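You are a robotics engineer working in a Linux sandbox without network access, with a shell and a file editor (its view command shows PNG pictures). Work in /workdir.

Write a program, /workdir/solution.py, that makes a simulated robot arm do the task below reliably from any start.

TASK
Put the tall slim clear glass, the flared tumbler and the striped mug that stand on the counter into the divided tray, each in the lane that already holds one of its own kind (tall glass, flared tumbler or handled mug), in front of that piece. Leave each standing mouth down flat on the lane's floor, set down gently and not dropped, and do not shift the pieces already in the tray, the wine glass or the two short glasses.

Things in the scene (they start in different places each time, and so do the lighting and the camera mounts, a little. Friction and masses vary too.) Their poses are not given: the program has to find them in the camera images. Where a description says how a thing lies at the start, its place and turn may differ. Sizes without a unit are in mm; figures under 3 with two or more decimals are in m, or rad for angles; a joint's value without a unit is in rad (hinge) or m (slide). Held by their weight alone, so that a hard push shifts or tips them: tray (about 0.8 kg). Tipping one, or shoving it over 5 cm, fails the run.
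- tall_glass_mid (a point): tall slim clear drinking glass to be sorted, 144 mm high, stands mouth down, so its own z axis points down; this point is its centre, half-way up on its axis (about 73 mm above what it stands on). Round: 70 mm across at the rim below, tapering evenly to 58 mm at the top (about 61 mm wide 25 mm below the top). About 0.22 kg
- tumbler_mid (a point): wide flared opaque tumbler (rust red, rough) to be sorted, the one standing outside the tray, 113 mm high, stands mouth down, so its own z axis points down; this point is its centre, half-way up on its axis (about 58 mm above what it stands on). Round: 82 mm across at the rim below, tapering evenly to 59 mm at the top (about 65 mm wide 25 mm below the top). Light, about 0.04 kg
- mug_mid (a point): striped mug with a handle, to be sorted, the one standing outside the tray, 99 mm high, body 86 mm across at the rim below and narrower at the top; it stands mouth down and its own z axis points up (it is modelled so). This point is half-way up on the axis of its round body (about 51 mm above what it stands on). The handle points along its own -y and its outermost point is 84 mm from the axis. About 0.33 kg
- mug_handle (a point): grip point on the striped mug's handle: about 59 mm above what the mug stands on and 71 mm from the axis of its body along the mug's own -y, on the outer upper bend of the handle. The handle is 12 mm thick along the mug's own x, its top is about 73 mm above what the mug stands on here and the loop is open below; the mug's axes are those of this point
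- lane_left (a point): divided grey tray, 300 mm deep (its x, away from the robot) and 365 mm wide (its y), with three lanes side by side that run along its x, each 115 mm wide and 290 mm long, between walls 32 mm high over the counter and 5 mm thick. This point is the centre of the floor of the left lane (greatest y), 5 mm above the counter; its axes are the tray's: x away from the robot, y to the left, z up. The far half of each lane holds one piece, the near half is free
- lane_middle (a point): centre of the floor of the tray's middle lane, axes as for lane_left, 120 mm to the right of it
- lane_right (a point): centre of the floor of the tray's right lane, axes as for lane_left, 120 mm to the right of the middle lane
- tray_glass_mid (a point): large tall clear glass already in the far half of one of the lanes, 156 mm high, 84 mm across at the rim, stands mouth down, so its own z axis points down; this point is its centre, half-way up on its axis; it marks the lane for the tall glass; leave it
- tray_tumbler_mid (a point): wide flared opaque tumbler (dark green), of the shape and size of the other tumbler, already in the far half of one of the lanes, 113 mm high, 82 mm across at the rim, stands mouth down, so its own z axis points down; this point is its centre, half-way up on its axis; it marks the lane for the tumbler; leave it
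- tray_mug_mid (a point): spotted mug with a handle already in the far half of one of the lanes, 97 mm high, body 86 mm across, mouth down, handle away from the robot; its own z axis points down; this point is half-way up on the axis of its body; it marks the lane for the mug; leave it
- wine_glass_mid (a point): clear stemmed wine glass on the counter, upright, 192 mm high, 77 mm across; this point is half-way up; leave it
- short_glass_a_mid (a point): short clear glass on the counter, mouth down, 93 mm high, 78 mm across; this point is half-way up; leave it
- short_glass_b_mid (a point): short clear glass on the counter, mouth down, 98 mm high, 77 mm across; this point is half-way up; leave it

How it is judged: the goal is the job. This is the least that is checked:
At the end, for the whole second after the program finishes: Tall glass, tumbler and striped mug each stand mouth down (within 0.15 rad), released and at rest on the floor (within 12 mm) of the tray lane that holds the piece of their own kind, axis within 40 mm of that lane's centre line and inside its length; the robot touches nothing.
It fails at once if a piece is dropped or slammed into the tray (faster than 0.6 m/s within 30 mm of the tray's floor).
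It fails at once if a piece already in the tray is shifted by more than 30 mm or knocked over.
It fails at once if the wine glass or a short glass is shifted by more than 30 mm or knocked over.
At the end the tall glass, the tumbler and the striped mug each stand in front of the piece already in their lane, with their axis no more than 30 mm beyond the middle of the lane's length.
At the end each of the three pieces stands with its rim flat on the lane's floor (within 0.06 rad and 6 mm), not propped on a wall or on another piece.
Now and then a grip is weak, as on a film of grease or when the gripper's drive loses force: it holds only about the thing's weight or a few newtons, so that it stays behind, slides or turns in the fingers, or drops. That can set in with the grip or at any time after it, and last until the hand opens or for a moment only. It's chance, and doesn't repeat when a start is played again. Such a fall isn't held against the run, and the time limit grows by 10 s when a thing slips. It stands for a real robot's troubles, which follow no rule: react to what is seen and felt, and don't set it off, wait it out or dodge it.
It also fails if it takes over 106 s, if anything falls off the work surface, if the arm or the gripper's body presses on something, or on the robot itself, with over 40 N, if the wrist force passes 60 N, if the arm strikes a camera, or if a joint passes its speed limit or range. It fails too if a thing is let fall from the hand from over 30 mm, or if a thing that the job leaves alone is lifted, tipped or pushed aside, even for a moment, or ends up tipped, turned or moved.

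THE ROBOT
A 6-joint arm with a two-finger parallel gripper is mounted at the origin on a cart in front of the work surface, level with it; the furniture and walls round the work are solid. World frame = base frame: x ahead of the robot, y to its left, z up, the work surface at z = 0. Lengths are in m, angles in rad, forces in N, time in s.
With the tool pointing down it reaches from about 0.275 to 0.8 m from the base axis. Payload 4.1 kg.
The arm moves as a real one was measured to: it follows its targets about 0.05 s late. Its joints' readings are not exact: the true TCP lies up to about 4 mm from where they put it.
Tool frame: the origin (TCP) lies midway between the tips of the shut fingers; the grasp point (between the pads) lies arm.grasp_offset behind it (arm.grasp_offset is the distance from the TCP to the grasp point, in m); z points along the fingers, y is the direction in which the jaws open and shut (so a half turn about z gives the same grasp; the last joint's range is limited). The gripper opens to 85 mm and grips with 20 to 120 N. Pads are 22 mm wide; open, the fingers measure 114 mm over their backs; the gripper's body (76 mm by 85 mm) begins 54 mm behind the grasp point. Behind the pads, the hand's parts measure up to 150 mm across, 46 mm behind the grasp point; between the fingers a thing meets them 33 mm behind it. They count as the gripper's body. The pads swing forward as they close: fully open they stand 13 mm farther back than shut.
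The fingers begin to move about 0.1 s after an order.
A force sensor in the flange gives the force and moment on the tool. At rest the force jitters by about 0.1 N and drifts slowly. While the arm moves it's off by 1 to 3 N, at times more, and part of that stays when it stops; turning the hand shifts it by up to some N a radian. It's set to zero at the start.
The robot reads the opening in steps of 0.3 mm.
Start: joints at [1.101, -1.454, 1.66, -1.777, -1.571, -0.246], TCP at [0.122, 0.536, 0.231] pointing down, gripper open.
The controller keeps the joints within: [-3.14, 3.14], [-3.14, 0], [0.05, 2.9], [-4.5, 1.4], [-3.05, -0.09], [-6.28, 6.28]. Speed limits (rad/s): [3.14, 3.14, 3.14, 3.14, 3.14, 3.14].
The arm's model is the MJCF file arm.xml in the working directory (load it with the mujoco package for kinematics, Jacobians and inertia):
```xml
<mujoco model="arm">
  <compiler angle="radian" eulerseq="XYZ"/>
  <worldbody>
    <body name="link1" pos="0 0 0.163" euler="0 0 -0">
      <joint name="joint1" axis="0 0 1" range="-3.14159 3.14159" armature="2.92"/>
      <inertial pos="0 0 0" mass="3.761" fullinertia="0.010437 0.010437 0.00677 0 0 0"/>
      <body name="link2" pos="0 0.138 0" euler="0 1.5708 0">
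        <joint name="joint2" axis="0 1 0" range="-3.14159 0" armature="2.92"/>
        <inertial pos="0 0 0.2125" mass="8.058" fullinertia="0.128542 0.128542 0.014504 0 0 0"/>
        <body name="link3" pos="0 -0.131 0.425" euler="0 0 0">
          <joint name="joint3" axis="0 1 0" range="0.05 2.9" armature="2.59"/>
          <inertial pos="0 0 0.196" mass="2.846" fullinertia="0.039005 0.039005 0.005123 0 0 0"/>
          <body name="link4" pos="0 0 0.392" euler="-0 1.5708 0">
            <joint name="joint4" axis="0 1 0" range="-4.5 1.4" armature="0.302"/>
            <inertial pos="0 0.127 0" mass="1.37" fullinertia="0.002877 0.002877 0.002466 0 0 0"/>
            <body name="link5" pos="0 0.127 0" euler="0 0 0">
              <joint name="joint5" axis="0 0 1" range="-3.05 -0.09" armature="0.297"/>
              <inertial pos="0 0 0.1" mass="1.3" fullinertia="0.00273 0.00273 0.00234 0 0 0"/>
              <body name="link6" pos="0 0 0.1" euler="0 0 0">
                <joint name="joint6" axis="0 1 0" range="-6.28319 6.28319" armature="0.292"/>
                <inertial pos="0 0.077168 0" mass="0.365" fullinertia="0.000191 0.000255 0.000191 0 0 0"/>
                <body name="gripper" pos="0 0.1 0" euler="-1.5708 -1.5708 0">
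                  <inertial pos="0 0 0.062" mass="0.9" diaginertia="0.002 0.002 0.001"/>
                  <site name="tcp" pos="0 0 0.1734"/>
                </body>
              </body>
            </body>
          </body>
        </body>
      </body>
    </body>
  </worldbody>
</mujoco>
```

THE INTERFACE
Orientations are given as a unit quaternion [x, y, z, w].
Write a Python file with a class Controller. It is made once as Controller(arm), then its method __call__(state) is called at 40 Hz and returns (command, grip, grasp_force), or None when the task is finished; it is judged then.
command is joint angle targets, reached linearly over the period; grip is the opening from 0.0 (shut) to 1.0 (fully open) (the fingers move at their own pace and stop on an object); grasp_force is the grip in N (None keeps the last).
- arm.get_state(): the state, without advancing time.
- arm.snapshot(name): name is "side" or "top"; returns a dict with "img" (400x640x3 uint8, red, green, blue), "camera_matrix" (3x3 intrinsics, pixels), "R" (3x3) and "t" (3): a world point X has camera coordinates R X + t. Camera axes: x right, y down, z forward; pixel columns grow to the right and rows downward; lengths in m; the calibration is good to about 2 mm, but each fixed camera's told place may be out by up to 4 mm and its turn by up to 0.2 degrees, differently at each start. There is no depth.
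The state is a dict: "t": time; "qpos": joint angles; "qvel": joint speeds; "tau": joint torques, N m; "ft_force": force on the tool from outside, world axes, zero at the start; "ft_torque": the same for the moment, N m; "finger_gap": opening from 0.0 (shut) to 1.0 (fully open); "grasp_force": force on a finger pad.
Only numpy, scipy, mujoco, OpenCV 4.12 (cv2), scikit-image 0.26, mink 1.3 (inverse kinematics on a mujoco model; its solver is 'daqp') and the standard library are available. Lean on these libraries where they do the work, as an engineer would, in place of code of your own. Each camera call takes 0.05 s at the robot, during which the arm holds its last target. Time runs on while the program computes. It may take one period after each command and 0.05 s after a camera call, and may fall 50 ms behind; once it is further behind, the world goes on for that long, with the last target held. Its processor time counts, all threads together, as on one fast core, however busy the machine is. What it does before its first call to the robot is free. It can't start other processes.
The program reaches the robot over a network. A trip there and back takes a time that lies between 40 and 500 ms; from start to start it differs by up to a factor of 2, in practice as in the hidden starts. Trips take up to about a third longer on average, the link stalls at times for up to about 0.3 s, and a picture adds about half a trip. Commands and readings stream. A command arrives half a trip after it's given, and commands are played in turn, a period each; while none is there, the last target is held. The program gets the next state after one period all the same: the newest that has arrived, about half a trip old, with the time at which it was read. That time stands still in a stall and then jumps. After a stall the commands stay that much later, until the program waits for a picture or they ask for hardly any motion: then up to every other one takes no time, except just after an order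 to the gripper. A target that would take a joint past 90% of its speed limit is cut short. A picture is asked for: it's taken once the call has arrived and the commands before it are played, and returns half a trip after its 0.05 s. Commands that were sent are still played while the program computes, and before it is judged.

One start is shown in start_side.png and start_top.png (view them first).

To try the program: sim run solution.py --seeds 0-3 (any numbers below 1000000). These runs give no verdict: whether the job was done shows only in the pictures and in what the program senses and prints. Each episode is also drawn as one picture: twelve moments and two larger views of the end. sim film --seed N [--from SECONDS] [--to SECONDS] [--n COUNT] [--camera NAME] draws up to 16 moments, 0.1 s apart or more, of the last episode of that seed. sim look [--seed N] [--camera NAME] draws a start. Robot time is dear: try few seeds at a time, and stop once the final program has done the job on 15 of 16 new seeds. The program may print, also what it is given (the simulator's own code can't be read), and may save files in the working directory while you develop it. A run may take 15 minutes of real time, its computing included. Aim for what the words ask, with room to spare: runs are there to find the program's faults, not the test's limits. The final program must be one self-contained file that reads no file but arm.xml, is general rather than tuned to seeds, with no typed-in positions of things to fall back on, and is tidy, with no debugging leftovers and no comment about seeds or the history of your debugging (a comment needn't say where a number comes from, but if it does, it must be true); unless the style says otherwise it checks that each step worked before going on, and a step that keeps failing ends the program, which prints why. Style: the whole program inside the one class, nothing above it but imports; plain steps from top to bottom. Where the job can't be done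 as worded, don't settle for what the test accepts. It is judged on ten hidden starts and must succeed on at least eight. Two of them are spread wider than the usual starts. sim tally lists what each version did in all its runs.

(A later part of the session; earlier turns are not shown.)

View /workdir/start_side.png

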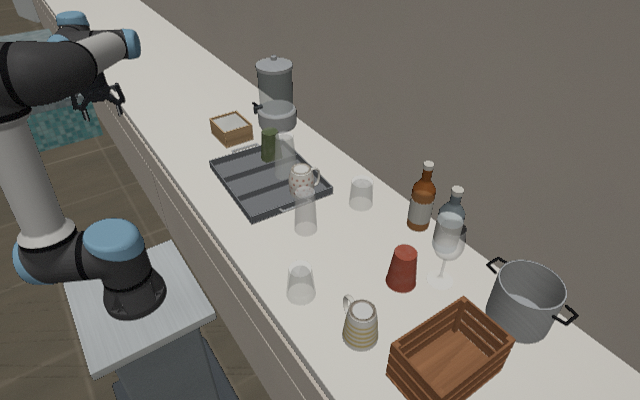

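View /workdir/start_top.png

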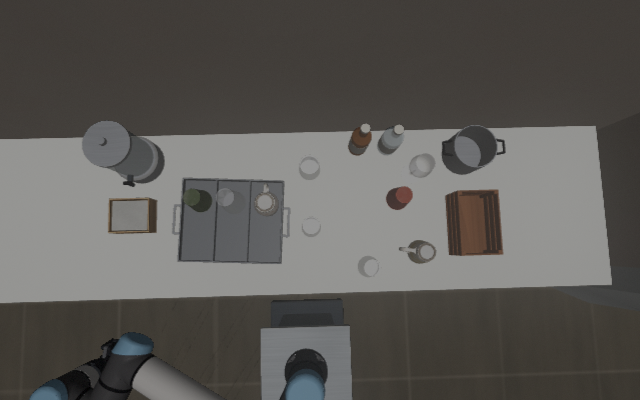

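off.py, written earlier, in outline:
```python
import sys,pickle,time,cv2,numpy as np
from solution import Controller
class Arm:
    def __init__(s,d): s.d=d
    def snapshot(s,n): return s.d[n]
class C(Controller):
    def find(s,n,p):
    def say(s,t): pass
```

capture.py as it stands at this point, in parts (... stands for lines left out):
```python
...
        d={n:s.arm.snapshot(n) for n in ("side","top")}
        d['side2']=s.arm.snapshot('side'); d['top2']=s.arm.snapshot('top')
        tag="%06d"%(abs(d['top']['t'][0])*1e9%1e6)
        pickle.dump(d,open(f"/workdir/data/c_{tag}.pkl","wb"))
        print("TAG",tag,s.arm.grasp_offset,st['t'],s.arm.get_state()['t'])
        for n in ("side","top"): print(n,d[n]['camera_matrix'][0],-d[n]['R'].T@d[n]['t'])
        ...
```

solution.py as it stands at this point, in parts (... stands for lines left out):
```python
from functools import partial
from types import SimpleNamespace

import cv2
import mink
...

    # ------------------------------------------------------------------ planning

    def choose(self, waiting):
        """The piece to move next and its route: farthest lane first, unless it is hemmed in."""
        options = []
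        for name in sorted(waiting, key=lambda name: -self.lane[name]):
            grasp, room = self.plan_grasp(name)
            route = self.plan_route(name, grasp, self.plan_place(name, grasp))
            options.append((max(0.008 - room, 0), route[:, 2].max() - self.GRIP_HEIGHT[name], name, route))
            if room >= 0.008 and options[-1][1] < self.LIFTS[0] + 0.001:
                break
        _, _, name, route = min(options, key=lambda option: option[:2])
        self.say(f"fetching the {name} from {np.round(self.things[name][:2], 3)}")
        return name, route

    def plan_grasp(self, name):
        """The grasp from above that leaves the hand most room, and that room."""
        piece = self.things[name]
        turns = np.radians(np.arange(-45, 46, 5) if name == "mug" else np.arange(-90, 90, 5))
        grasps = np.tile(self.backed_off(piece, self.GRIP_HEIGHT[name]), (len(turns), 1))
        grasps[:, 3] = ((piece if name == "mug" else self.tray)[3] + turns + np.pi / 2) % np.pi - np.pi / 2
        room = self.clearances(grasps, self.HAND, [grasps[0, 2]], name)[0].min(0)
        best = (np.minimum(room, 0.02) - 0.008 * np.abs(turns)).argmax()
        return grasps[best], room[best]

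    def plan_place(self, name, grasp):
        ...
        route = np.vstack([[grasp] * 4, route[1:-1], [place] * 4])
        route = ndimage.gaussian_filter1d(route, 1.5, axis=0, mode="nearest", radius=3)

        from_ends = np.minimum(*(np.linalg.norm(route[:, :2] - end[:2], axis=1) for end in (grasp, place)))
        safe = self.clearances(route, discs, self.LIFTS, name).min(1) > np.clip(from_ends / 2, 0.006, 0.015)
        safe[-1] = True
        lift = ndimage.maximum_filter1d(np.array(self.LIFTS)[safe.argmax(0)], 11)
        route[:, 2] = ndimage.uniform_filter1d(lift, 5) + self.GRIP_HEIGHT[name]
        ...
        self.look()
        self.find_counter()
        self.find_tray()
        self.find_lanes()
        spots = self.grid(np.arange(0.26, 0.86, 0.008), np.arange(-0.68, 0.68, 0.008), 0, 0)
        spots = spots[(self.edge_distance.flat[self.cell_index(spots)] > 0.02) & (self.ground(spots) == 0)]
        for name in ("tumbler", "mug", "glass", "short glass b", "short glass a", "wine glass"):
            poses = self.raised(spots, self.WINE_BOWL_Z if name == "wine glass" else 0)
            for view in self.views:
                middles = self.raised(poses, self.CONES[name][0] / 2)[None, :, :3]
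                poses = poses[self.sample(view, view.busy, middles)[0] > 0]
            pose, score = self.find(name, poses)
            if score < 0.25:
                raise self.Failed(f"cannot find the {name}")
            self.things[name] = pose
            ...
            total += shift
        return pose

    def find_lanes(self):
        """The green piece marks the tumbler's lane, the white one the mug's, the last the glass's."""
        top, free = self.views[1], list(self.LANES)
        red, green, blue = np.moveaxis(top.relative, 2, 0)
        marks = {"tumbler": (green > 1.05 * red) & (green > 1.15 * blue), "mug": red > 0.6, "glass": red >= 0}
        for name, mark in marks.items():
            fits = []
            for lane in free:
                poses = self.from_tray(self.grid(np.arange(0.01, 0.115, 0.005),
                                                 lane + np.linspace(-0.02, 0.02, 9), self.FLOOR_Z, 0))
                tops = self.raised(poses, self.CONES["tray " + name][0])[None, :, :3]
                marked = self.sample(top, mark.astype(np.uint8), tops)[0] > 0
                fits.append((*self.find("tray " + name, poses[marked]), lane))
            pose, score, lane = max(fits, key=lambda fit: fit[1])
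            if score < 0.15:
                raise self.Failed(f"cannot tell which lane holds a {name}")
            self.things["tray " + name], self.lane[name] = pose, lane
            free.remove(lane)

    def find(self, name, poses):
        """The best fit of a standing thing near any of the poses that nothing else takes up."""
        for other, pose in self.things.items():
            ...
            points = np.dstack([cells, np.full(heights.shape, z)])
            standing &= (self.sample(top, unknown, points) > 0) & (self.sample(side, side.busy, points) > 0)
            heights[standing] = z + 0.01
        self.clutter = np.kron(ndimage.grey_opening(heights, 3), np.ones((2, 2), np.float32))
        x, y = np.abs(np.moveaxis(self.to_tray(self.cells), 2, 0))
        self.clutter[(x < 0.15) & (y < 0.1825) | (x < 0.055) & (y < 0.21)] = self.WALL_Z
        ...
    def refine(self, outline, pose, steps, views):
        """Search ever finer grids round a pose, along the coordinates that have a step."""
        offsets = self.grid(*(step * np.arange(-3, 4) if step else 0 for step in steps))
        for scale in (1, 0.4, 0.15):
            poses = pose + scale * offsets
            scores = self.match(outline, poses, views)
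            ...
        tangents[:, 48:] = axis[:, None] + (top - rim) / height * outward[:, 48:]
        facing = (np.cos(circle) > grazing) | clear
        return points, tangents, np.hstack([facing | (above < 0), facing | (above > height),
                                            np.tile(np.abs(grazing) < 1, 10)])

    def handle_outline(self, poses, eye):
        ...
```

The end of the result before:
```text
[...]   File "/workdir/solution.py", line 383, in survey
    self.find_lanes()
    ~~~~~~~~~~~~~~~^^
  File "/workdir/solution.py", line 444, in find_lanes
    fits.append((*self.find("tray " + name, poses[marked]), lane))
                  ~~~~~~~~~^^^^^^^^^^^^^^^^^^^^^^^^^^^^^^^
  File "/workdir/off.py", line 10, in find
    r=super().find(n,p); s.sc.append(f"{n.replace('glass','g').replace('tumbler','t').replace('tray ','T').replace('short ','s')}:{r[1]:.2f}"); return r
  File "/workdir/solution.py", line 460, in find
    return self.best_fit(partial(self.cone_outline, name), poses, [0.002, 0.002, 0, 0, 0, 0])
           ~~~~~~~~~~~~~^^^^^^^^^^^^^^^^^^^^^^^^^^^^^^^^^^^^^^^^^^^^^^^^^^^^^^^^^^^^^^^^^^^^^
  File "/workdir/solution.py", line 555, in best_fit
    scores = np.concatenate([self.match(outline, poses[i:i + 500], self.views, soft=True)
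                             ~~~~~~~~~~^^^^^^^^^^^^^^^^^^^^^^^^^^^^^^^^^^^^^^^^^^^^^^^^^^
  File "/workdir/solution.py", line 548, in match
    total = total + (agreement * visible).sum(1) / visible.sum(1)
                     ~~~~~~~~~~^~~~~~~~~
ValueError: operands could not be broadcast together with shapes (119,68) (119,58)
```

```bash
cd /workdir; sed -i 's/np.tile(np.abs(grazing) < 1, 10)/np.tile(np.abs(grazing) < 1, 20)/' solution.py; OMP_NUM_THREADS=1 python off.py data/s?.pkl
```

View /workdir/pics/o0.png

```text
data/s0.pkl 0.9s Tt:0.49 Tt:-1.00 Tt:-1.00 Tmug:0.15 Tmug:0.41 Tg:0.36 t:0.62 mug:0.56 g:0.46 sg b:0.48 sg a:0.38 wine g:0.47 tray [ 0.587  0.193 -0.096] [0.448] [ 3.3 -0.5]
   tumbler 0.2s room 0.050 lift 0.052 at [-0.084  0.   ] 0.017   glass 0.2s room 0.021 lift 0.052 at [-0.078 -0.   ] 0.023   mug 0.2s room 0.020 lift 0.052 at [-0.046 -0.   ] 0.014
data/s1.pkl 0.9s Tt:-1.00 Tt:-1.00 Tt:0.57 Tmug:0.16 Tmug:0.41 Tg:0.38 t:0.67 mug:0.62 g:0.50 sg b:0.46 sg a:0.45 wine g:0.43 tray [0.571 0.177 0.089] [0.48] [-2.1  4. ]
   glass 0.2s room 0.030 lift 0.052 at [-0.074  0.   ] 0.023   mug 0.2s room 0.068 lift 0.052 at [-0.042  0.   ] 0.013   tumbler 0.2s room 0.112 lift 0.052 at [-0.086 -0.   ] 0.017
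data/s2.pkl 0.9s Tt:-1.00 Tt:-1.00 Tt:0.55 Tmug:0.38 Tmug:0.35 Tg:0.37 t:0.64 mug:0.59 g:0.49 sg b:0.44 sg a:0.50 wine g:0.44 tray [ 0.505  0.12  -0.079] [0.454] [ 0.4 -3.7]
   tumbler 0.6s room 0.050 lift 0.052 at [-0.076  0.   ] 0.017   mug 0.5s room 0.022 lift 0.125 at [-0.084  0.   ] 0.015   glass 0.2s room 0.032 lift 0.175 at [-0.086  0.   ] 0.022
data/s3.pkl 0.9s Tt:-1.00 Tt:0.52 Tt:-1.00 Tmug:0.38 Tmug:0.32 Tg:0.40 t:0.52 mug:0.60 g:0.45 sg b:0.49 sg a:0.46 wine g:0.46 tray [0.522 0.208 0.016] [0.45] [ 0.2 -1.1]
   tumbler 0.4s room 0.075 lift 0.052 at [-0.052 -0.   ] 0.017   glass 0.4s room 0.100 lift 0.052 at [-0.054  0.   ] 0.023   mug 0.2s room 0.086 lift 0.052 at [-0.088 -0.   ] 0.013
data/s4.pkl 0.9s Tt:-1.00 Tt:-1.00 Tt:0.52 Tmug:0.14 Tmug:0.42 Tg:0.33 t:0.63 mug:0.55 g:0.44 sg b:0.46 sg a:0.49 wine g:0.48 tray [ 0.574  0.201 -0.09 ] [0.477] [-1.2  4.1]
   glass 0.2s room 0.120 lift 0.052 at [-0.08  0.  ] 0.023   mug 0.2s room 0.020 lift 0.052 at [-0.044  0.   ] 0.013   tumbler 0.2s room 0.057 lift 0.052 at [-0.07  0.  ] 0.017
data/s5.pkl 0.9s Tt:0.54 Tt:-1.00 Tt:-1.00 Tmug:0.24 Tmug:0.47 Tg:0.34 t:0.65 mug:0.62 g:0.51 sg b:0.43 sg a:0.42 wine g:0.41 tray [ 0.599  0.163 -0.041] [0.445] [ 0.  -0.9]
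   tumbler 0.2s room 0.037 lift 0.052 at [-0.068  0.   ] 0.017   glass 0.2s room 0.041 lift 0.052 at [-0.066 -0.   ] 0.023   mug 0.2s room 0.061 lift 0.052 at [-0.042 -0.002] 0.013
data/s6.pkl FAIL cannot find the short glass a ['Tt:-1.00', 'Tt:-1.00', 'Tt:0.56', 'Tmug:0.38', 'Tmug:0.22', 'Tg:0.31', 't:0.68', 'mug:0.64', 'g:0.32', 'sg b:0.37', 'sg a:0.21']
data/s7.pkl 0.8s Tt:-1.00 Tt:0.50 Tt:-1.00 Tmug:0.38 Tmug:0.33 Tg:0.38 t:0.64 mug:0.55 g:0.44 sg b:0.45 sg a:0.37 wine g:0.49 tray [ 0.522  0.205 -0.054] [0.465] [ 0.5 -1.9]
   mug 0.2s room 0.020 lift 0.052 at [-0.088 -0.002] 0.013   tumbler 0.2s room 0.021 lift 0.052 at [-0.06 -0.  ] 0.017   glass 0.2s room 0.081 lift 0.052 at [-0.056  0.   ] 0.023
[0.122 0.536 0.25  1.347 0.    0.   ]
```

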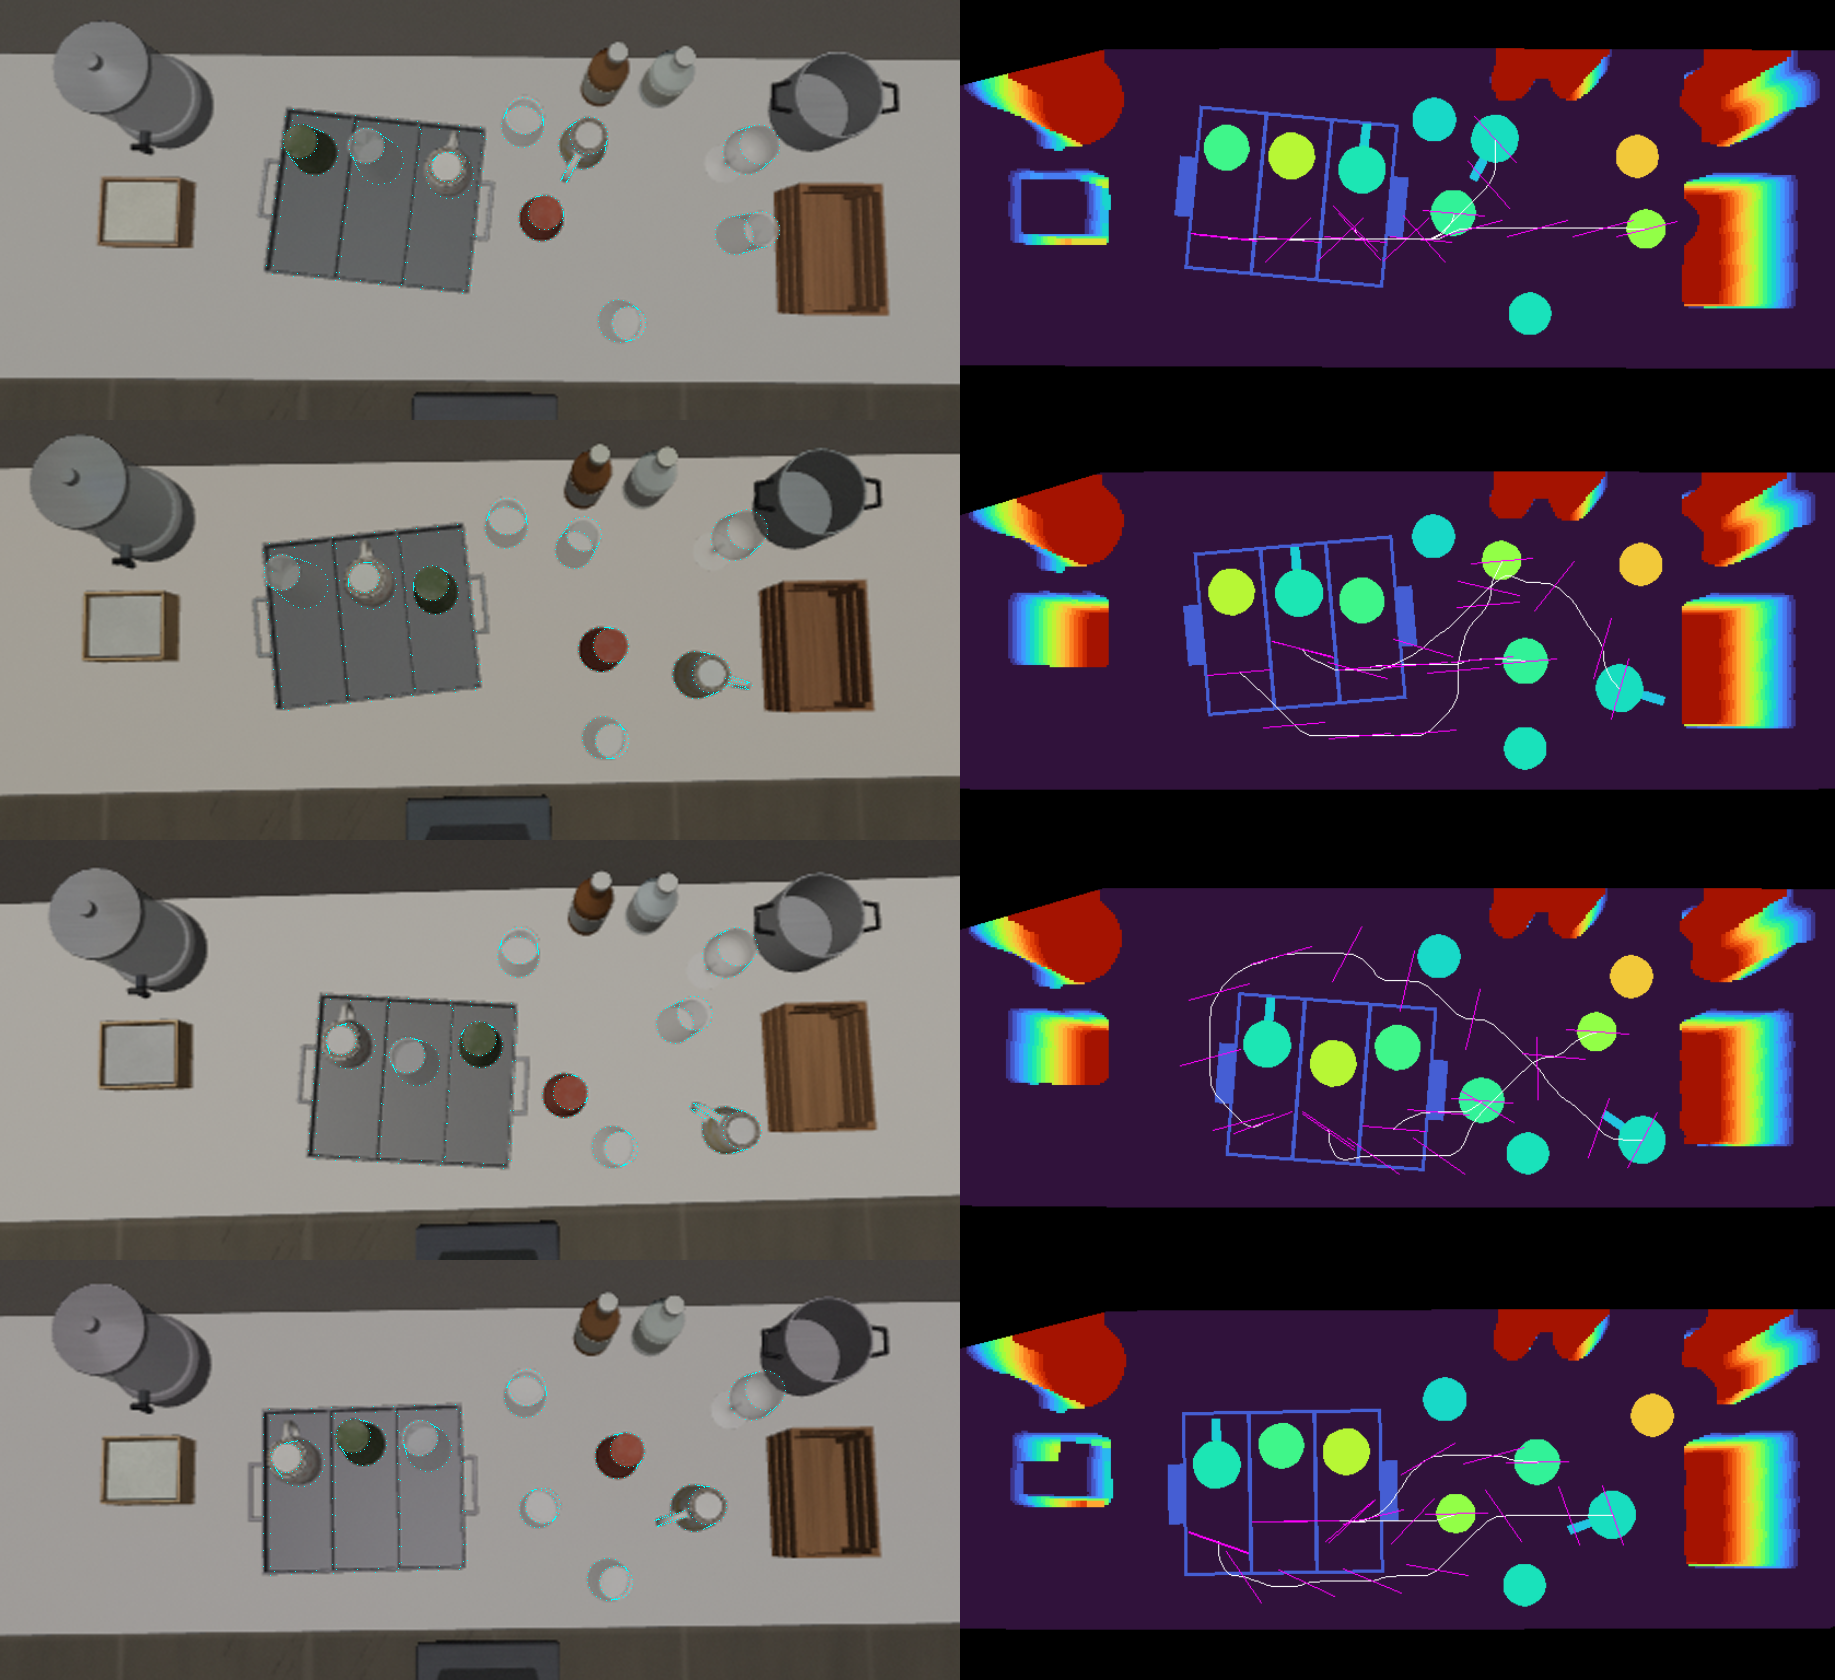

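```bash
cd /workdir; cat > ed.py <<'E'
import re
class Ed:
    def __init__(s): s.t=open('solution.py').read()
    def rep(s,a,b):
        assert s.t.count(a)==1,(s.t.count(a),a); s.t=s.t.replace(a,b)
    def fn(s,name,new):
        m=re.search(r'^    def %s\(.*?(?=^    (def |# ---|@))'%name,s.t,re.S|re.M); assert m,name
        s.t=s.t[:m.start()]+(new.strip('\n')+'\n\n' if new else '')+s.t[m.end():]
    def save(s): open('solution.py','w').write(s.t)
E
cat > e1.py <<'E'
from ed import Ed
e=Ed()
e.rep("from functools import partial\n","from functools import partial\nfrom itertools import permutations\n")
e.fn('choose','''
    def choose(self, waiting):
        """The next piece and its route, from the order in which all can be carried lowest."""
        present, plans, options = self.things, {}, []
        for order in permutations(sorted(waiting, key=lambda name: -self.lane[name])):
            self.things, risk = dict(present), 0.0
            for i, name in enumerate(order):
                key = (name, frozenset(order[:i]))
                if key not in plans:
                    grasp, room = self.plan_grasp(name)
                    plans[key] = self.plan_route(name, grasp, self.plan_place(name, grasp)), room
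                route, room = plans[key]
                extra = route[1:-1, 2] - self.GRIP_HEIGHT[name] - self.LIFTS[0]
                risk += 0.01 * len(route) + extra.sum() + 1000 * max(0.008 - room, 0)
                self.things[name] = self.things[name] + route[-1] - route[0]
            options.append((risk, order[0]))
            if risk < 0.8 * len(waiting):
                break
        self.things, name = present, min(options)[1]
        self.say(f"fetching the {name} from {np.round(self.things[name][:2], 3)}")
        return name, plans[name, frozenset()][0]
''')
e.rep("np.minimum(room, 0.02) - 0.008 * np.abs(turns)","np.minimum(room, 0.015 if name == \"mug\" else 0.035) - 0.008 * np.abs(turns)")
e.rep('''            for view in self.views:
                middles = self.raised(poses, self.CONES[name][0] / 2)[None, :, :3]
                poses = poses[self.sample(view, view.busy, middles)[0] > 0]
            pose, score = self.find(name, poses)
''','''            middles = self.raised(poses, self.CONES[name][0] / 2)[None, :, :3]
            pose, score = self.find(name, poses[self.sample(side, side.busy, middles)[0] > 0])
''')
e.rep('''        spots = self.grid(np.arange(0.26, 0.86, 0.008), np.arange(-0.68, 0.68, 0.008), 0, 0)
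''','''        side = self.views[0]
        spots = self.grid(np.arange(0.26, 0.86, 0.007), np.arange(-0.68, 0.68, 0.007), 0, 0)
''')
e.fn('find_lanes','''
    def find_lanes(self):
        """Tell by outline and colour which lane holds the green tumbler, the white mug and the glass."""
        top, fits = self.views[1], {}
        red, green, blue = np.moveaxis(top.relative, 2, 0)
        is_green = (green > 1.05 * red) & (green > 1.15 * blue)
        for name, mark in (("glass", ~is_green), ("tumbler", is_green), ("mug", red > 0.75)):
            for lane in self.LANES:
                poses = self.from_tray(self.grid(np.arange(0.01, 0.115, 0.005),
                                                 lane + np.linspace(-0.02, 0.02, 9), self.FLOOR_Z, 0))
                tops = self.raised(poses, self.CONES["tray " + name][0])[None, :, :3]
                marked = self.sample(top, mark.astype(np.uint8), tops)[0] > 0
                fits[name, lane] = self.find("tray " + name, poses[marked])
        lanes = max(permutations(self.LANES), key=lambda lanes: sum(fits[key][1] for key in zip(self.PIECES, lanes)))
        for name, lane in zip(self.PIECES, lanes):
            pose, score = fits[name, lane]
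            if score < 0.15:
                raise self.Failed(f"cannot tell which lane holds a {name}")
            self.things["tray " + name], self.lane[name] = pose, lane
''')
e.rep("        self.clutter = np.kron(ndimage.grey_opening(heights, 3), np.ones((2, 2), np.float32))",
"        heights = ndimage.grey_closing(ndimage.grey_opening(heights, 3), 23)  # fills in what pieces hide\n        self.clutter = np.kron(heights, np.ones((2, 2), np.float32))")
e.rep("for scale in (1, 0.4, 0.15):","for scale in (1, 1, 0.4, 0.15):")
e.rep('''        from_ends = np.minimum(*(np.linalg.norm(route[:, :2] - end[:2], axis=1) for end in (grasp, place)))
        safe = self.clearances(route, discs, self.LIFTS, name).min(1) > np.clip(from_ends / 2, 0.006, 0.015)
''','''        # Rise over whatever cannot be passed with a margin; near the ends less has to do.
        room = self.clearances(route, discs, self.LIFTS, name).min(1)
        margins = [np.clip(room[0, end], -0.004, 0.01) - 0.004
                   + np.linalg.norm(route[:, :2] - route[end, :2], axis=1) / 3 for end in (0, -1)]
        safe = room > np.minimum(np.minimum(*margins), 0.015)
''')
e.save()
E
python e1.py; OMP_NUM_THREADS=1 python off.py data/s?.pkl
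cat > dbg_tail.py <<'E'


import pickle as _p
_Base=Controller
class Controller(_Base):
    def __init__(s,arm):
        super().__init__(arm); s.log=[]; s.shots=[]; s.ev=[]
    def make_view(s,shot,shift):
        s.shots.append((s.state['t'],shot)); return super().make_view(shot,shift)
    def close_on(s,n):
        r=yield from super().close_on(n); s.say(f"  gap {s.gap()*1e3:.1f} F {s.state['grasp_force']:.1f} ft {np.round(s.state['ft_force'],1)}"); return r
    def set_down(s,*a):
        g=a[-1]; r=yield from super().set_down(*a); s.say(f"  aim {np.round(s.to_tray(g)*1e3)} dz {(s.hand[2]-g[2])*1e3:.1f} gap {s.gap()*1e3:.1f}"); return r
    def find_again(s,n,near):
        s.ev.append((n,near,dict(s.things))); return super().find_again(n,near)
    def __call__(s,st):
        r=super().__call__(st)
        g=s.steps; ph=[]
        while g is not None: ph.append(g.__name__); g=g.gi_yieldfrom
        s.log.append((st,s.hand.copy(),s.grip,'/'.join(ph[1:])))
        if r is None:
            tag="%06d"%(abs(s.shots[1][1]['t'][0])*1e9%1e6); print('TAG',tag)
            _p.dump(dict(log=s.log,shots=s.shots,ev=s.ev,side=s.shots[0][1],top=s.shots[1][1]),open(f'/workdir/data/c_{tag}.pkl','wb'))
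        return r
E
cat > dr.sh <<'E'
cat solution.py dbg_tail.py $2 > dbg.py; sim run dbg.py --seeds $1 | tee last.txt
awk '/^seed/{s=$2; sub(":","",s)} /TAG/{print "mv data/c_"$2".pkl data/r"s".pkl"}' last.txt | sh
E
time sh dr.sh 0-1
```

```text
data/s0.pkl 2.3s Tg:0.22 Tg:0.35 Tg:0.20 Tt:0.49 Tt:-1.00 Tt:-1.00 Tmug:-1.00 Tmug:0.15 Tmug:0.41 t:0.61 mug:0.56 g:0.46 sg b:0.48 sg a:0.38 wine g:0.47 tray [ 0.588  0.193 -0.097] [0.451] [ 3.2 -0.4]
   tumbler 0.5s room 0.050 lift 0.052 at [-0.08  0.  ] 0.017   glass 0.4s room 0.022 lift 0.052 at [-0.074 -0.   ] 0.023   mug 0.2s room 0.018 lift 0.052 at [-0.044  0.   ] 0.014
data/s1.pkl 2.3s Tg:0.38 Tg:0.22 Tg:0.28 Tt:-1.00 Tt:-1.00 Tt:0.57 Tmug:0.14 Tmug:0.41 Tmug:-1.00 t:0.67 mug:0.62 g:0.51 sg b:0.46 sg a:0.45 wine g:0.43 tray [0.571 0.177 0.089] [0.48] [-2.1  4. ]
   glass 0.5s room 0.030 lift 0.052 at [-0.074  0.   ] 0.023   mug 0.3s room 0.068 lift 0.052 at [-0.042  0.   ] 0.013   tumbler 0.1s room 0.112 lift 0.052 at [-0.086 -0.   ] 0.017
data/s2.pkl 2.2s Tg:0.18 Tg:0.37 Tg:0.28 Tt:-1.00 Tt:-1.00 Tt:0.55 Tmug:0.38 Tmug:0.35 Tmug:-1.00 t:0.64 mug:0.58 g:0.49 sg b:0.44 sg a:0.49 wine g:0.44 tray [ 0.505  0.12  -0.079] [0.455] [ 0.7 -3.8]
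   mug 2.2s room 0.018 lift 0.125 at [-0.084  0.   ] 0.015   glass 0.7s room 0.032 lift 0.125 at [-0.086  0.   ] 0.022   tumbler 0.1s room 0.048 lift 0.052 at [-0.074  0.   ] 0.017
data/s3.pkl 2.2s Tg:0.22 Tg:0.29 Tg:0.40 Tt:-1.00 Tt:0.52 Tt:-1.00 Tmug:0.38 Tmug:0.08 Tmug:0.32 t:0.52 mug:0.60 g:0.45 sg b:0.49 sg a:0.46 wine g:0.46 tray [0.522 0.208 0.015] [0.45] [ 0.4 -1.1]
   tumbler 1.6s room 0.075 lift 0.052 at [-0.054  0.   ] 0.017   glass 0.7s room 0.100 lift 0.052 at [-0.058 -0.   ] 0.023   mug 0.2s room 0.084 lift 0.052 at [-0.088  0.   ] 0.013
data/s4.pkl 2.2s Tg:0.33 Tg:0.19 Tg:0.27 Tt:-1.00 Tt:-1.00 Tt:0.52 Tmug:0.14 Tmug:0.42 Tmug:-1.00 t:0.63 mug:0.55 g:0.44 sg b:0.46 sg a:0.49 wine g:0.48 tray [ 0.574  0.201 -0.09 ] [0.476] [-1.2  4. ]
   glass 0.5s room 0.122 lift 0.052 at [-0.08  0.  ] 0.023   mug 0.3s room 0.016 lift 0.052 at [-0.046  0.   ] 0.014   tumbler 0.2s room 0.055 lift 0.052 at [-0.07  0.  ] 0.017
data/s5.pkl 2.3s Tg:0.22 Tg:0.34 Tg:0.23 Tt:0.54 Tt:-1.00 Tt:-1.00 Tmug:-1.00 Tmug:0.24 Tmug:0.47 t:0.64 mug:0.62 g:0.51 sg b:0.43 sg a:0.42 wine g:0.41 tray [ 0.599  0.163 -0.041] [0.445] [ 0.  -0.9]
   tumbler 0.5s room 0.037 lift 0.052 at [-0.068  0.   ] 0.017   glass 0.3s room 0.041 lift 0.052 at [-0.066 -0.   ] 0.023   mug 0.2s room 0.052 lift 0.052 at [-0.042 -0.002] 0.013
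data/s6.pkl 2.4s Tg:0.22 Tg:0.31 Tg:0.34 Tt:-1.00 Tt:-1.00 Tt:0.56 Tmug:0.38 Tmug:0.22 Tmug:-1.00 t:0.68 mug:0.64 g:0.43 sg b:0.46 sg a:0.48 wine g:0.49 tray [ 0.552  0.233 -0.025] [0.489] [-3.1 -2.6]
   mug 0.6s room 0.039 lift 0.052 at [-0.088  0.   ] 0.013   glass 0.3s room 0.137 lift 0.052 at [-0.062  0.   ] 0.023   tumbler 0.2s room 0.045 lift 0.052 at [-0.042 -0.   ] 0.017
data/s7.pkl 2.4s Tg:0.21 Tg:0.26 Tg:0.37 Tt:-1.00 Tt:0.49 Tt:-1.00 Tmug:0.38 Tmug:-1.00 Tmug:0.33 t:0.63 mug:0.55 g:0.44 sg b:0.45 sg a:0.37 wine g:0.49 tray [ 0.522  0.205 -0.053] [0.467] [ 0.6 -1.8]
   mug 0.6s room 0.016 lift 0.052 at [-0.086  0.   ] 0.014   tumbler 0.3s room 0.035 lift 0.052 at [-0.054  0.   ] 0.017   glass 0.2s room 0.081 lift 0.052 at [-0.086  0.   ] 0.023
[0.122 0.536 0.25  1.347 0.    0.   ]
seed 0: ran (51.17 s, 3.74 s of it while the program computed)
  peaks (forces smoothed over 0.04 s; joint_speed as a share of its limit): {'wrist_N': 30.97, 'joint_speed': 0.37}
  printed:
      0.0 s: fetching the tumbler from [ 0.558 -0.103]
      8.4 s:   gap 62.4 F 31.1 ft [ 1.1 -3.6  8.4]
     14.6 s:   aim [-80. 120.] dz 1.0 gap 62.1
     17.7 s: the tumbler is at (-81, 2) mm from its lane's centre, match 0.58
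     17.7 s: fetching the glass from [ 0.529 -0.456]
     23.8 s:   gap 58.8 F 33.7 ft [-0.5 -9.3  4.1]
     31.4 s:   aim [-74.  -0.] dz 0.2 gap 58.8
     34.5 s: the glass is at (-74, -1) mm from its lane's centre, match 0.39
     34.5 s: fetching the mug from [ 0.693 -0.179]
     39.9 s:   gap 68.7 F 32.6 ft [-0.2 -9.  10.1]
     46.0 s:   aim [ -44. -120.] dz 0.8 gap 68.4
     49.2 s: the mug is at (-42, 1) mm from its lane's centre, match 0.33
     49.2 s: all three pieces stand in their lanes
    TAG 493366
seed 1: ran (62.4 s, 3.78 s of it while the program computed)
  peaks (forces smoothed over 0.04 s; joint_speed as a share of its limit): {'wrist_N': 25.22, 'joint_speed': 0.57}
  printed:
      0.0 s: fetching the glass from [ 0.691 -0.191]
      8.6 s:   gap 58.8 F 33.8 ft [-3.8  0.1  4.9]
     16.0 s:   aim [-74. 120.] dz 3.8 gap 58.3
     19.0 s: the glass is at (-76, 2) mm from its lane's centre, match 0.34
     19.0 s: fetching the mug from [ 0.457 -0.407]
     24.8 s:   gap 69.2 F 31.5 ft [-1.1  3.1 11.2]
     33.0 s:   aim [-42.   0.] dz 1.1 gap 69.0
     36.1 s: the mug is at (-46, 2) mm from its lane's centre, match 0.35
     36.1 s: fetching the tumbler from [ 0.506 -0.235]
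     41.4 s:   gap 62.7 F 31.7 ft [-4.3  1.   7.4]
     42.0 s: the tumbler slipped
     46.3 s: the tumbler is at (-101, -280) mm from its lane's centre, match 0.69
     46.3 s: fetching the tumbler from [ 0.506 -0.231]
     51.6 s:   gap 62.7 F 31.4 ft [-5.   1.2  8. ]
     57.1 s:   aim [ -86. -120.] dz 0.5 gap 62.4
     60.4 s: the tumbler is at (-87, 3) mm from its lane's centre, match 0.66
     60.4 s: all three pieces stand in their lanes
    TAG 844125
seed 0 drawn, picture: /workdir/pics/film_10_0.png
seed 1 drawn, picture: /workdir/pics/film_10_1.png
2 run

real	1m16.850s
user	0m0.039s
sys	0m0.012s
```

View /workdir/pics/film_10_1.png

```bash
cd /workdir; cat > lg.py <<'E'
import sys,pickle,numpy as np
from off import load
c=load(f'data/r{sys.argv[1]}.pkl'); a,b=map(float,sys.argv[2:4]); k=int(sys.argv[4]) if len(sys.argv)>4 else 3
for st,h,g,ph in c.arm.d['log'][::k]:
    if a<=st['t']<=b:
        c.state=st; m=c.measured_hand()
        print(f"{st['t']:.2f} {ph.replace('transfer/',''):26s} zc{h[2]*1e3:6.1f} m {m[0]*1e3:.0f} {m[1]*1e3:.0f} {m[2]*1e3:.1f} gap {c.gap()*1e3:.1f} F {st['grasp_force']:.1f}",' '.join('%.1f'%v for v in st['ft_force']))
E
python lg.py 1 7.5 16.8 4; python lg.py 1 41.3 43 2
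```

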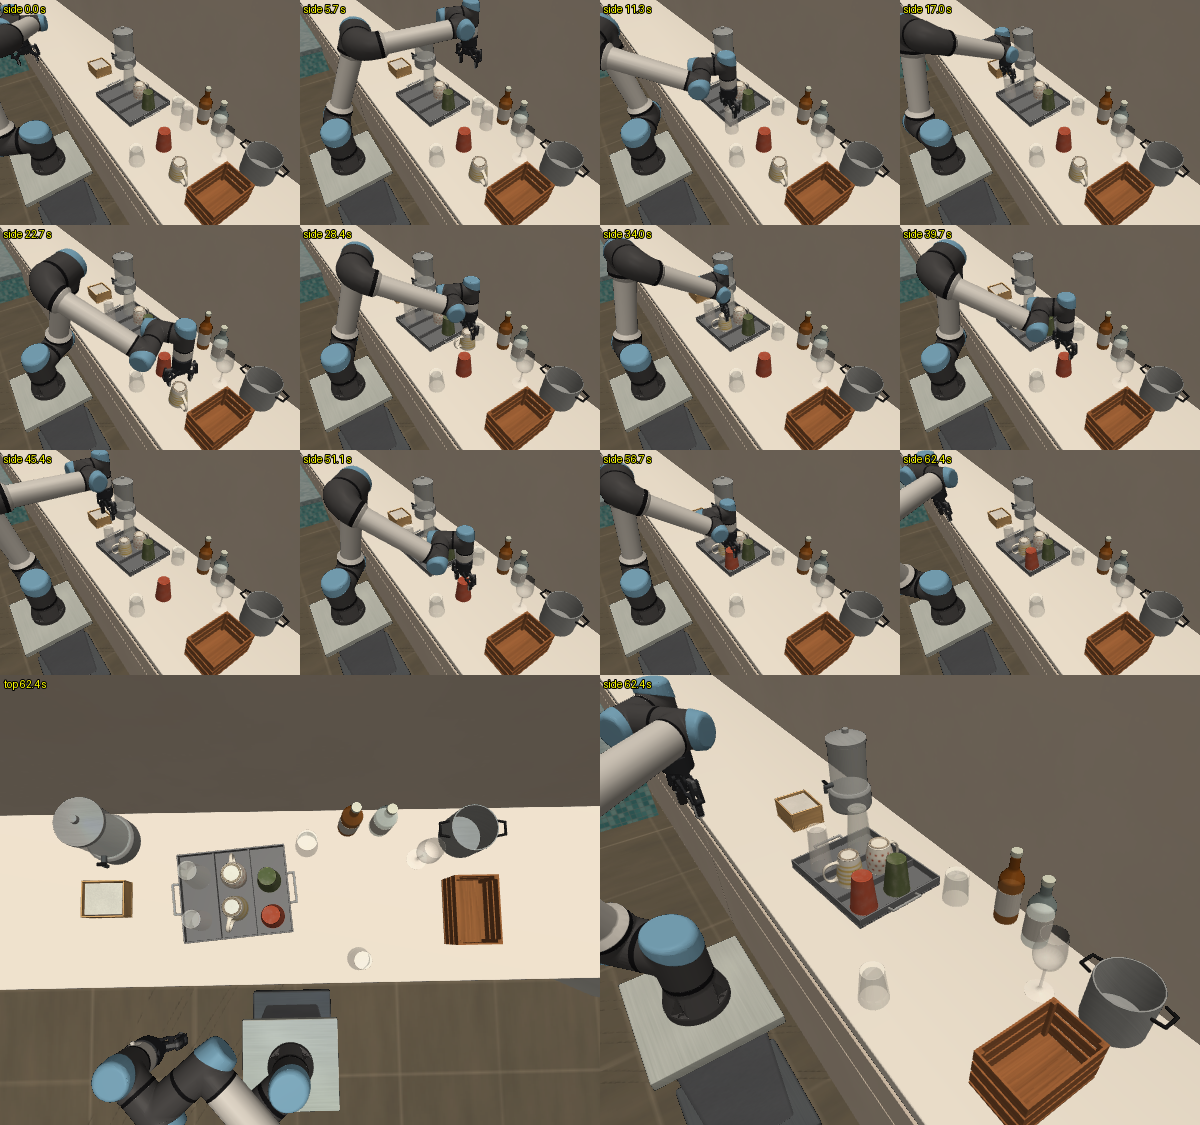

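```text
7.51 reach/move                 zc 134.0 m 691 -191 143.3 gap 85.1 F 0.0 -4.0 -0.2 0.7
7.59 reach/move                 zc 130.0 m 691 -191 140.0 gap 85.1 F 0.0 -3.8 0.0 0.0
7.70 reach/move                 zc 126.0 m 691 -191 135.7 gap 85.1 F 0.0 -3.6 -0.2 0.4
7.81 reach/move                 zc 122.5 m 690 -191 131.3 gap 85.1 F 0.0 -3.7 0.3 0.5
7.91 reach/move                 zc 121.1 m 690 -191 127.3 gap 85.1 F 0.0 -3.8 -0.1 0.2
7.99 close_on/close_on/wait_for_fingers zc 121.0 m 690 -191 124.1 gap 85.1 F 0.0 -3.5 0.1 0.8
8.10 close_on/close_on/wait_for_fingers zc 121.0 m 690 -191 121.3 gap 85.1 F 0.0 -3.9 0.1 0.3
8.20 close_on/close_on/wait_for_fingers zc 121.0 m 690 -191 120.9 gap 85.1 F 0.0 -3.5 0.4 0.2
8.31 close_on/close_on/wait_for_fingers zc 121.0 m 691 -191 121.0 gap 78.3 F 0.0 -3.8 0.3 0.5
8.40 close_on/close_on/wait_for_fingers zc 121.0 m 691 -191 121.0 gap 66.0 F 1.3 -2.3 -3.1 3.4
8.50 close_on/close_on/wait_for_fingers zc 121.0 m 691 -191 121.6 gap 58.8 F 33.7 -3.4 -0.0 4.0
8.60 carry/move                 zc 121.0 m 691 -191 121.6 gap 58.8 F 33.8 -3.8 0.1 4.9
8.70 carry/move                 zc 122.5 m 691 -191 121.6 gap 58.8 F 33.8 -3.8 0.0 5.0
8.81 carry/move                 zc 130.3 m 691 -191 121.6 gap 58.8 F 33.8 -3.6 0.1 4.9
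8.90 carry/move                 zc 142.0 m 691 -191 121.8 gap 58.8 F 33.1 -3.8 0.2 -2.1
9.01 carry/move                 zc 154.0 m 690 -191 127.1 gap 58.8 F 33.1 -3.8 -0.1 -3.6
9.10 carry/move                 zc 165.4 m 690 -191 137.5 gap 58.8 F 33.1 -4.0 -0.3 -2.2
9.20 carry/move                 zc 172.0 m 690 -191 149.7 gap 58.8 F 33.1 -3.4 0.4 -1.6
9.29 carry/move                 zc 173.0 m 690 -191 160.7 gap 58.8 F 33.1 -3.6 1.1 -1.7
9.40 carry/move                 zc 173.0 m 691 -191 170.6 gap 58.8 F 33.1 -3.9 0.3 -1.4
9.51 carry/move                 zc 173.0 m 691 -191 173.0 gap 58.8 F 33.1 -3.6 -0.1 -1.8
9.59 carry/move                 zc 173.0 m 690 -191 172.9 gap 58.8 F 33.1 -3.3 0.1 -1.9
9.70 carry/move                 zc 173.0 m 688 -190 172.7 gap 58.8 F 33.1 -2.8 -0.2 -1.6
9.78 carry/move                 zc 173.0 m 683 -188 172.6 gap 58.8 F 33.1 -2.7 -0.9 -1.5
9.91 carry/move                 zc 173.0 m 667 -181 172.6 gap 58.8 F 33.1 -3.1 -0.2 -1.9
10.00 carry/move                 zc 173.0 m 651 -175 172.7 gap 58.8 F 33.1 -2.7 0.6 -1.9
10.11 carry/move                 zc 173.0 m 630 -170 172.8 gap 58.8 F 33.1 -3.7 -0.1 -1.1
10.21 carry/move                 zc 173.0 m 612 -163 172.8 gap 58.8 F 33.1 -3.7 -0.9 -1.3
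10.29 carry/move                 zc 173.0 m 597 -155 172.8 gap 58.8 F 33.1 -2.6 -1.0 -1.7
10.41 carry/move                 zc 173.0 m 579 -142 172.8 gap 58.8 F 33.1 -3.3 -0.1 -1.9
10.49 carry/move                 zc 173.0 m 565 -132 172.8 gap 58.8 F 33.1 -2.9 0.1 -2.1
10.60 carry/move                 zc 173.0 m 546 -123 172.8 gap 58.8 F 33.1 -2.3 0.5 -2.2
10.71 carry/move                 zc 173.0 m 525 -117 172.8 gap 58.8 F 33.1 -3.4 -0.1 -1.1
10.81 carry/move                 zc 173.0 m 506 -113 172.9 gap 58.8 F 33.1 -4.1 0.8 -2.2
10.89 carry/move                 zc 173.0 m 489 -112 172.9 gap 58.8 F 33.1 -3.7 0.5 -2.0
10.99 carry/move                 zc 173.0 m 469 -111 172.9 gap 58.8 F 33.1 -3.1 -0.5 -1.7
11.10 carry/move                 zc 173.0 m 448 -108 172.9 gap 58.8 F 33.1 -4.0 -0.6 -1.7
11.20 carry/move                 zc 173.0 m 430 -102 172.9 gap 58.8 F 33.1 -4.1 -0.6 -1.5
11.29 carry/move                 zc 173.0 m 415 -93 172.9 gap 58.8 F 33.1 -3.8 -0.3 -1.8
11.41 carry/move                 zc 173.0 m 398 -77 172.9 gap 58.8 F 33.1 -3.5 -0.2 -2.9
11.50 carry/move                 zc 173.0 m 386 -64 172.9 gap 58.8 F 33.1 -4.2 -0.4 -2.1
11.60 carry/move                 zc 173.0 m 377 -47 172.9 gap 58.8 F 33.1 -5.1 -0.1 -2.1
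11.70 carry/move                 zc 173.0 m 372 -28 172.9 gap 58.8 F 33.1 -4.6 -0.3 -2.5
11.80 carry/move                 zc 173.0 m 370 -8 173.0 gap 58.8 F 33.1 -3.8 0.1 -1.9
11.90 carry/move                 zc 173.0 m 370 12 172.9 gap 58.8 F 33.1 -4.1 0.3 -0.9
12.00 carry/move                 zc 173.0 m 370 32 172.9 gap 58.8 F 33.1 -2.9 -1.0 -2.3
12.10 carry/move                 zc 173.0 m 370 51 172.9 gap 58.3 F 39.7 -2.6 -0.7 -2.8
12.20 carry/move                 zc 173.0 m 370 70 172.9 gap 58.3 F 39.6 -3.8 0.3 -1.4
12.30 carry/move                 zc 173.0 m 370 90 172.9 gap 58.3 F 39.6 -3.2 -0.1 -1.3
12.41 carry/move                 zc 173.0 m 370 112 172.9 gap 58.3 F 39.6 -4.1 -0.3 -1.0
12.51 carry/move                 zc 173.0 m 371 132 172.9 gap 58.3 F 39.6 -4.5 0.2 -0.5
12.60 carry/move                 zc 173.0 m 373 150 172.9 gap 58.3 F 39.6 -4.5 0.3 -1.4
12.70 carry/move                 zc 173.0 m 379 168 172.9 gap 58.3 F 39.6 -4.8 0.1 -0.7
12.81 carry/move                 zc 173.0 m 390 186 172.9 gap 58.3 F 39.6 -4.2 0.4 -1.9
12.90 carry/move                 zc 173.0 m 401 200 172.9 gap 58.3 F 39.6 -2.7 0.4 -1.8
13.00 carry/move                 zc 173.0 m 415 214 172.9 gap 58.3 F 39.7 -4.0 -0.9 -1.1
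13.10 carry/move                 zc 173.0 m 429 228 172.9 gap 58.3 F 39.7 -4.4 0.4 -1.7
13.21 carry/move                 zc 173.0 m 445 244 172.8 gap 58.3 F 39.7 -3.5 0.1 -0.8
13.30 carry/move                 zc 173.0 m 457 257 172.8 gap 58.3 F 39.7 -3.5 0.7 -1.5
13.41 carry/move                 zc 173.0 m 471 272 172.8 gap 58.3 F 39.6 -3.7 -0.0 -2.3
13.51 carry/move                 zc 173.0 m 480 282 172.8 gap 58.3 F 39.6 -3.3 0.7 -1.5
13.59 set_down/set_down/move     zc 172.9 m 485 288 172.7 gap 58.3 F 39.6 -3.3 0.0 -2.0
13.71 set_down/set_down/move     zc 171.8 m 486 290 172.7 gap 58.3 F 39.7 -3.7 0.3 -2.0
13.80 set_down/set_down/move     zc 171.0 m 486 290 172.7 gap 58.3 F 39.7 -3.8 0.2 -1.8
13.88 set_down/set_down/settle   zc 171.0 m 486 290 172.2 gap 58.3 F 39.7 -3.8 0.0 -2.0
14.01 set_down/set_down/move     zc 171.0 m 486 290 171.0 gap 58.3 F 39.7 -3.7 0.1 -2.1
14.10 set_down/set_down/move     zc 170.5 m 486 290 170.8 gap 58.3 F 39.7 -4.1 0.3 -1.7
14.21 set_down/set_down/move     zc 167.9 m 486 290 170.8 gap 58.3 F 39.7 -3.9 0.2 -1.7
14.30 set_down/set_down/move     zc 164.0 m 486 290 170.6 gap 58.3 F 39.7 -3.8 0.1 -1.5
14.41 set_down/set_down/move     zc 160.0 m 487 290 168.7 gap 58.3 F 39.7 -4.0 0.4 -1.4
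14.50 set_down/set_down/move     zc 156.0 m 486 290 165.2 gap 58.3 F 39.7 -4.1 0.7 -2.2
14.60 set_down/set_down/move     zc 152.0 m 486 290 161.2 gap 58.3 F 39.7 -3.4 0.4 -1.9
14.70 set_down/set_down/move     zc 148.0 m 486 290 157.2 gap 58.3 F 39.7 -3.2 0.1 -1.6
14.79 set_down/set_down/move     zc 144.0 m 486 290 153.5 gap 58.3 F 39.7 -3.4 -0.2 -1.6
14.90 set_down/set_down/move     zc 140.0 m 486 290 149.2 gap 58.3 F 39.7 -3.8 0.2 -1.7
15.00 set_down/set_down/move     zc 136.1 m 486 290 145.2 gap 58.3 F 39.7 -3.4 -0.5 -1.4
15.11 set_down/set_down/move     zc 133.5 m 486 290 140.8 gap 58.3 F 39.7 -3.8 -0.7 -1.4
15.20 set_down/set_down/move     zc 133.0 m 486 290 137.2 gap 58.3 F 39.7 -3.6 -0.2 -2.2
15.30 set_down/set_down/settle   zc 133.0 m 486 290 133.9 gap 58.3 F 39.7 -4.1 0.4 -2.4
15.41 set_down/set_down/feel_down zc 132.6 m 486 290 132.8 gap 58.3 F 39.7 -3.6 -0.1 -1.8
15.48 set_down/set_down/feel_down zc 131.8 m 486 290 132.8 gap 58.3 F 39.7 -3.6 -0.1 -1.6
15.53 set_down/set_down/feel_down zc 131.0 m 486 290 132.8 gap 58.3 F 39.7 -3.6 0.0 -1.8
15.71 set_down/set_down/feel_down zc 130.2 m 486 290 132.0 gap 58.3 F 39.7 -4.1 0.1 -1.8
15.80 set_down/set_down/feel_down zc 129.4 m 486 290 131.5 gap 58.3 F 39.7 -3.7 0.1 -2.0
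15.91 set_down/set_down/feel_down zc 128.6 m 486 290 130.6 gap 58.3 F 39.7 -4.0 0.5 -1.9
16.00 set_down/set_down/feel_down zc 129.8 m 486 290 129.8 gap 58.3 F 40.2 -4.8 0.2 2.9
16.10 let_go/wait_for_fingers    zc 129.8 m 487 290 129.7 gap 58.3 F 40.9 -6.5 -0.6 12.0
16.21 let_go/wait_for_fingers    zc 129.8 m 487 290 129.6 gap 58.3 F 41.9 -9.1 -1.5 21.8
16.30 let_go/wait_for_fingers    zc 129.8 m 487 290 130.1 gap 58.3 F 39.7 -4.2 0.4 -1.5
16.40 let_go/wait_for_fingers    zc 129.8 m 487 290 129.9 gap 66.5 F 0.0 -3.7 -0.2 0.1
16.51 let_go/wait_for_fingers    zc 129.8 m 487 290 129.9 gap 81.0 F 0.0 -3.9 -0.1 0.1
16.60 let_go/wait_for_fingers    zc 129.8 m 487 290 129.8 gap 84.9 F 0.0 -3.9 0.0 0.0
16.71 let_go/wait_for_fingers    zc 129.8 m 487 290 129.8 gap 85.1 F 0.0 -3.8 0.1 -0.1
16.78 withdraw/move              zc 129.8 m 487 290 129.8 gap 85.1 F 0.0 -4.1 -0.0 0.1
41.31 close_on/close_on/wait_for_fingers zc  92.0 m 506 -235 92.5 gap 62.7 F 31.4 -4.7 1.0 7.8
41.35 close_on/close_on/wait_for_fingers zc  92.0 m 506 -235 92.5 gap 62.7 F 31.7 -4.1 1.4 7.2
41.39 carry/move                 zc  92.1 m 506 -235 92.5 gap 62.7 F 31.7 -4.5 1.3 7.0
41.46 carry/move                 zc  92.7 m 506 -235 92.3 gap 64.0 F 4.3 -3.4 -0.6 2.2
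41.49 carry/move                 zc  94.8 m 506 -235 92.2 gap 64.0 F 3.9 -3.8 -0.2 1.8
41.56 carry/move                 zc  98.7 m 506 -235 92.1 gap 64.3 F 3.3 -3.5 -0.3 1.6
41.60 carry/move                 zc 104.1 m 506 -235 92.1 gap 64.3 F 3.3 -3.4 -0.3 1.5
41.66 carry/move                 zc 110.0 m 506 -235 92.4 gap 64.3 F 2.9 -3.8 0.0 0.0
41.70 carry/move                 zc 116.0 m 506 -235 93.3 gap 64.3 F 1.6 -4.0 0.0 -0.2
41.75 carry/move                 zc 122.0 m 506 -235 95.8 gap 63.8 F 1.4 -3.8 -0.4 -0.2
41.80 carry/move                 zc 128.0 m 506 -235 100.1 gap 62.7 F 2.5 -4.0 -0.2 -0.2
41.85 carry/move                 zc 133.1 m 506 -235 105.8 gap 61.3 F 3.2 -3.9 0.2 0.0
41.90 carry/move                 zc 135.1 m 506 -235 111.9 gap 60.2 F 3.3 -3.6 0.5 0.5
41.95 rescue/settle              zc 135.1 m 506 -235 118.0 gap 58.8 F 3.4 -4.0 -0.1 0.5
42.01 rescue/settle              zc 135.1 m 506 -235 125.0 gap 57.8 F 3.4 -3.8 0.2 0.5
42.03 rescue/settle              zc 135.1 m 506 -235 128.0 gap 56.1 F 1.9 -3.6 0.3 1.0
42.09 rescue/settle              zc 135.1 m 506 -235 133.7 gap 47.4 F 0.0 -4.0 -0.2 1.7
42.15 rescue/settle              zc 135.1 m 506 -235 135.6 gap 38.3 F 0.0 -3.7 0.1 1.1
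42.19 let_go/wait_for_fingers    zc 135.1 m 506 -235 135.5 gap 31.8 F 0.0 -3.8 -0.3 0.3
42.26 let_go/wait_for_fingers    zc 135.1 m 506 -235 135.3 gap 21.3 F 0.0 -3.8 0.0 0.2
42.30 let_go/wait_for_fingers    zc 135.1 m 506 -235 135.2 gap 14.5 F 0.0 -3.7 -0.1 -0.1
42.36 let_go/wait_for_fingers    zc 135.1 m 506 -235 135.1 gap 5.2 F 0.0 -3.8 -0.1 0.2
42.39 let_go/wait_for_fingers    zc 135.1 m 506 -235 135.1 gap 0.8 F 0.0 -3.9 -0.1 0.3
42.46 let_go/wait_for_fingers    zc 135.1 m 506 -235 135.1 gap 1.4 F 0.0 -3.8 0.1 0.3
42.51 let_go/wait_for_fingers    zc 135.1 m 506 -235 135.1 gap 8.2 F 0.0 -3.7 0.1 0.2
42.55 let_go/wait_for_fingers    zc 135.1 m 506 -235 135.1 gap 14.5 F 0.0 -3.6 -0.0 0.1
42.61 let_go/wait_for_fingers    zc 135.1 m 506 -235 135.1 gap 23.3 F 0.0 -4.1 -0.1 0.3
42.65 let_go/wait_for_fingers    zc 135.1 m 506 -235 135.1 gap 29.3 F 0.0 -4.0 -0.3 0.2
42.70 let_go/wait_for_fingers    zc 135.1 m 506 -235 135.1 gap 37.0 F 0.0 -3.6 0.1 0.1
42.75 let_go/wait_for_fingers    zc 135.1 m 506 -235 135.1 gap 44.3 F 0.0 -3.9 -0.2 0.2
42.80 let_go/wait_for_fingers    zc 135.1 m 506 -235 135.1 gap 51.7 F 0.0 -3.7 -0.2 0.2
42.86 let_go/wait_for_fingers    zc 135.1 m 506 -235 135.1 gap 60.2 F 0.0 -3.9 -0.1 0.4
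42.90 let_go/wait_for_fingers    zc 135.1 m 506 -235 135.1 gap 66.2 F 0.0 -3.8 -0.0 -0.0
42.96 let_go/wait_for_fingers    zc 135.1 m 506 -235 135.1 gap 74.2 F 0.0 -3.9 -0.1 0.1
42.99 let_go/wait_for_fingers    zc 135.1 m 506 -235 135.1 gap 78.6 F 0.0 -4.1 -0.1 0.1
```

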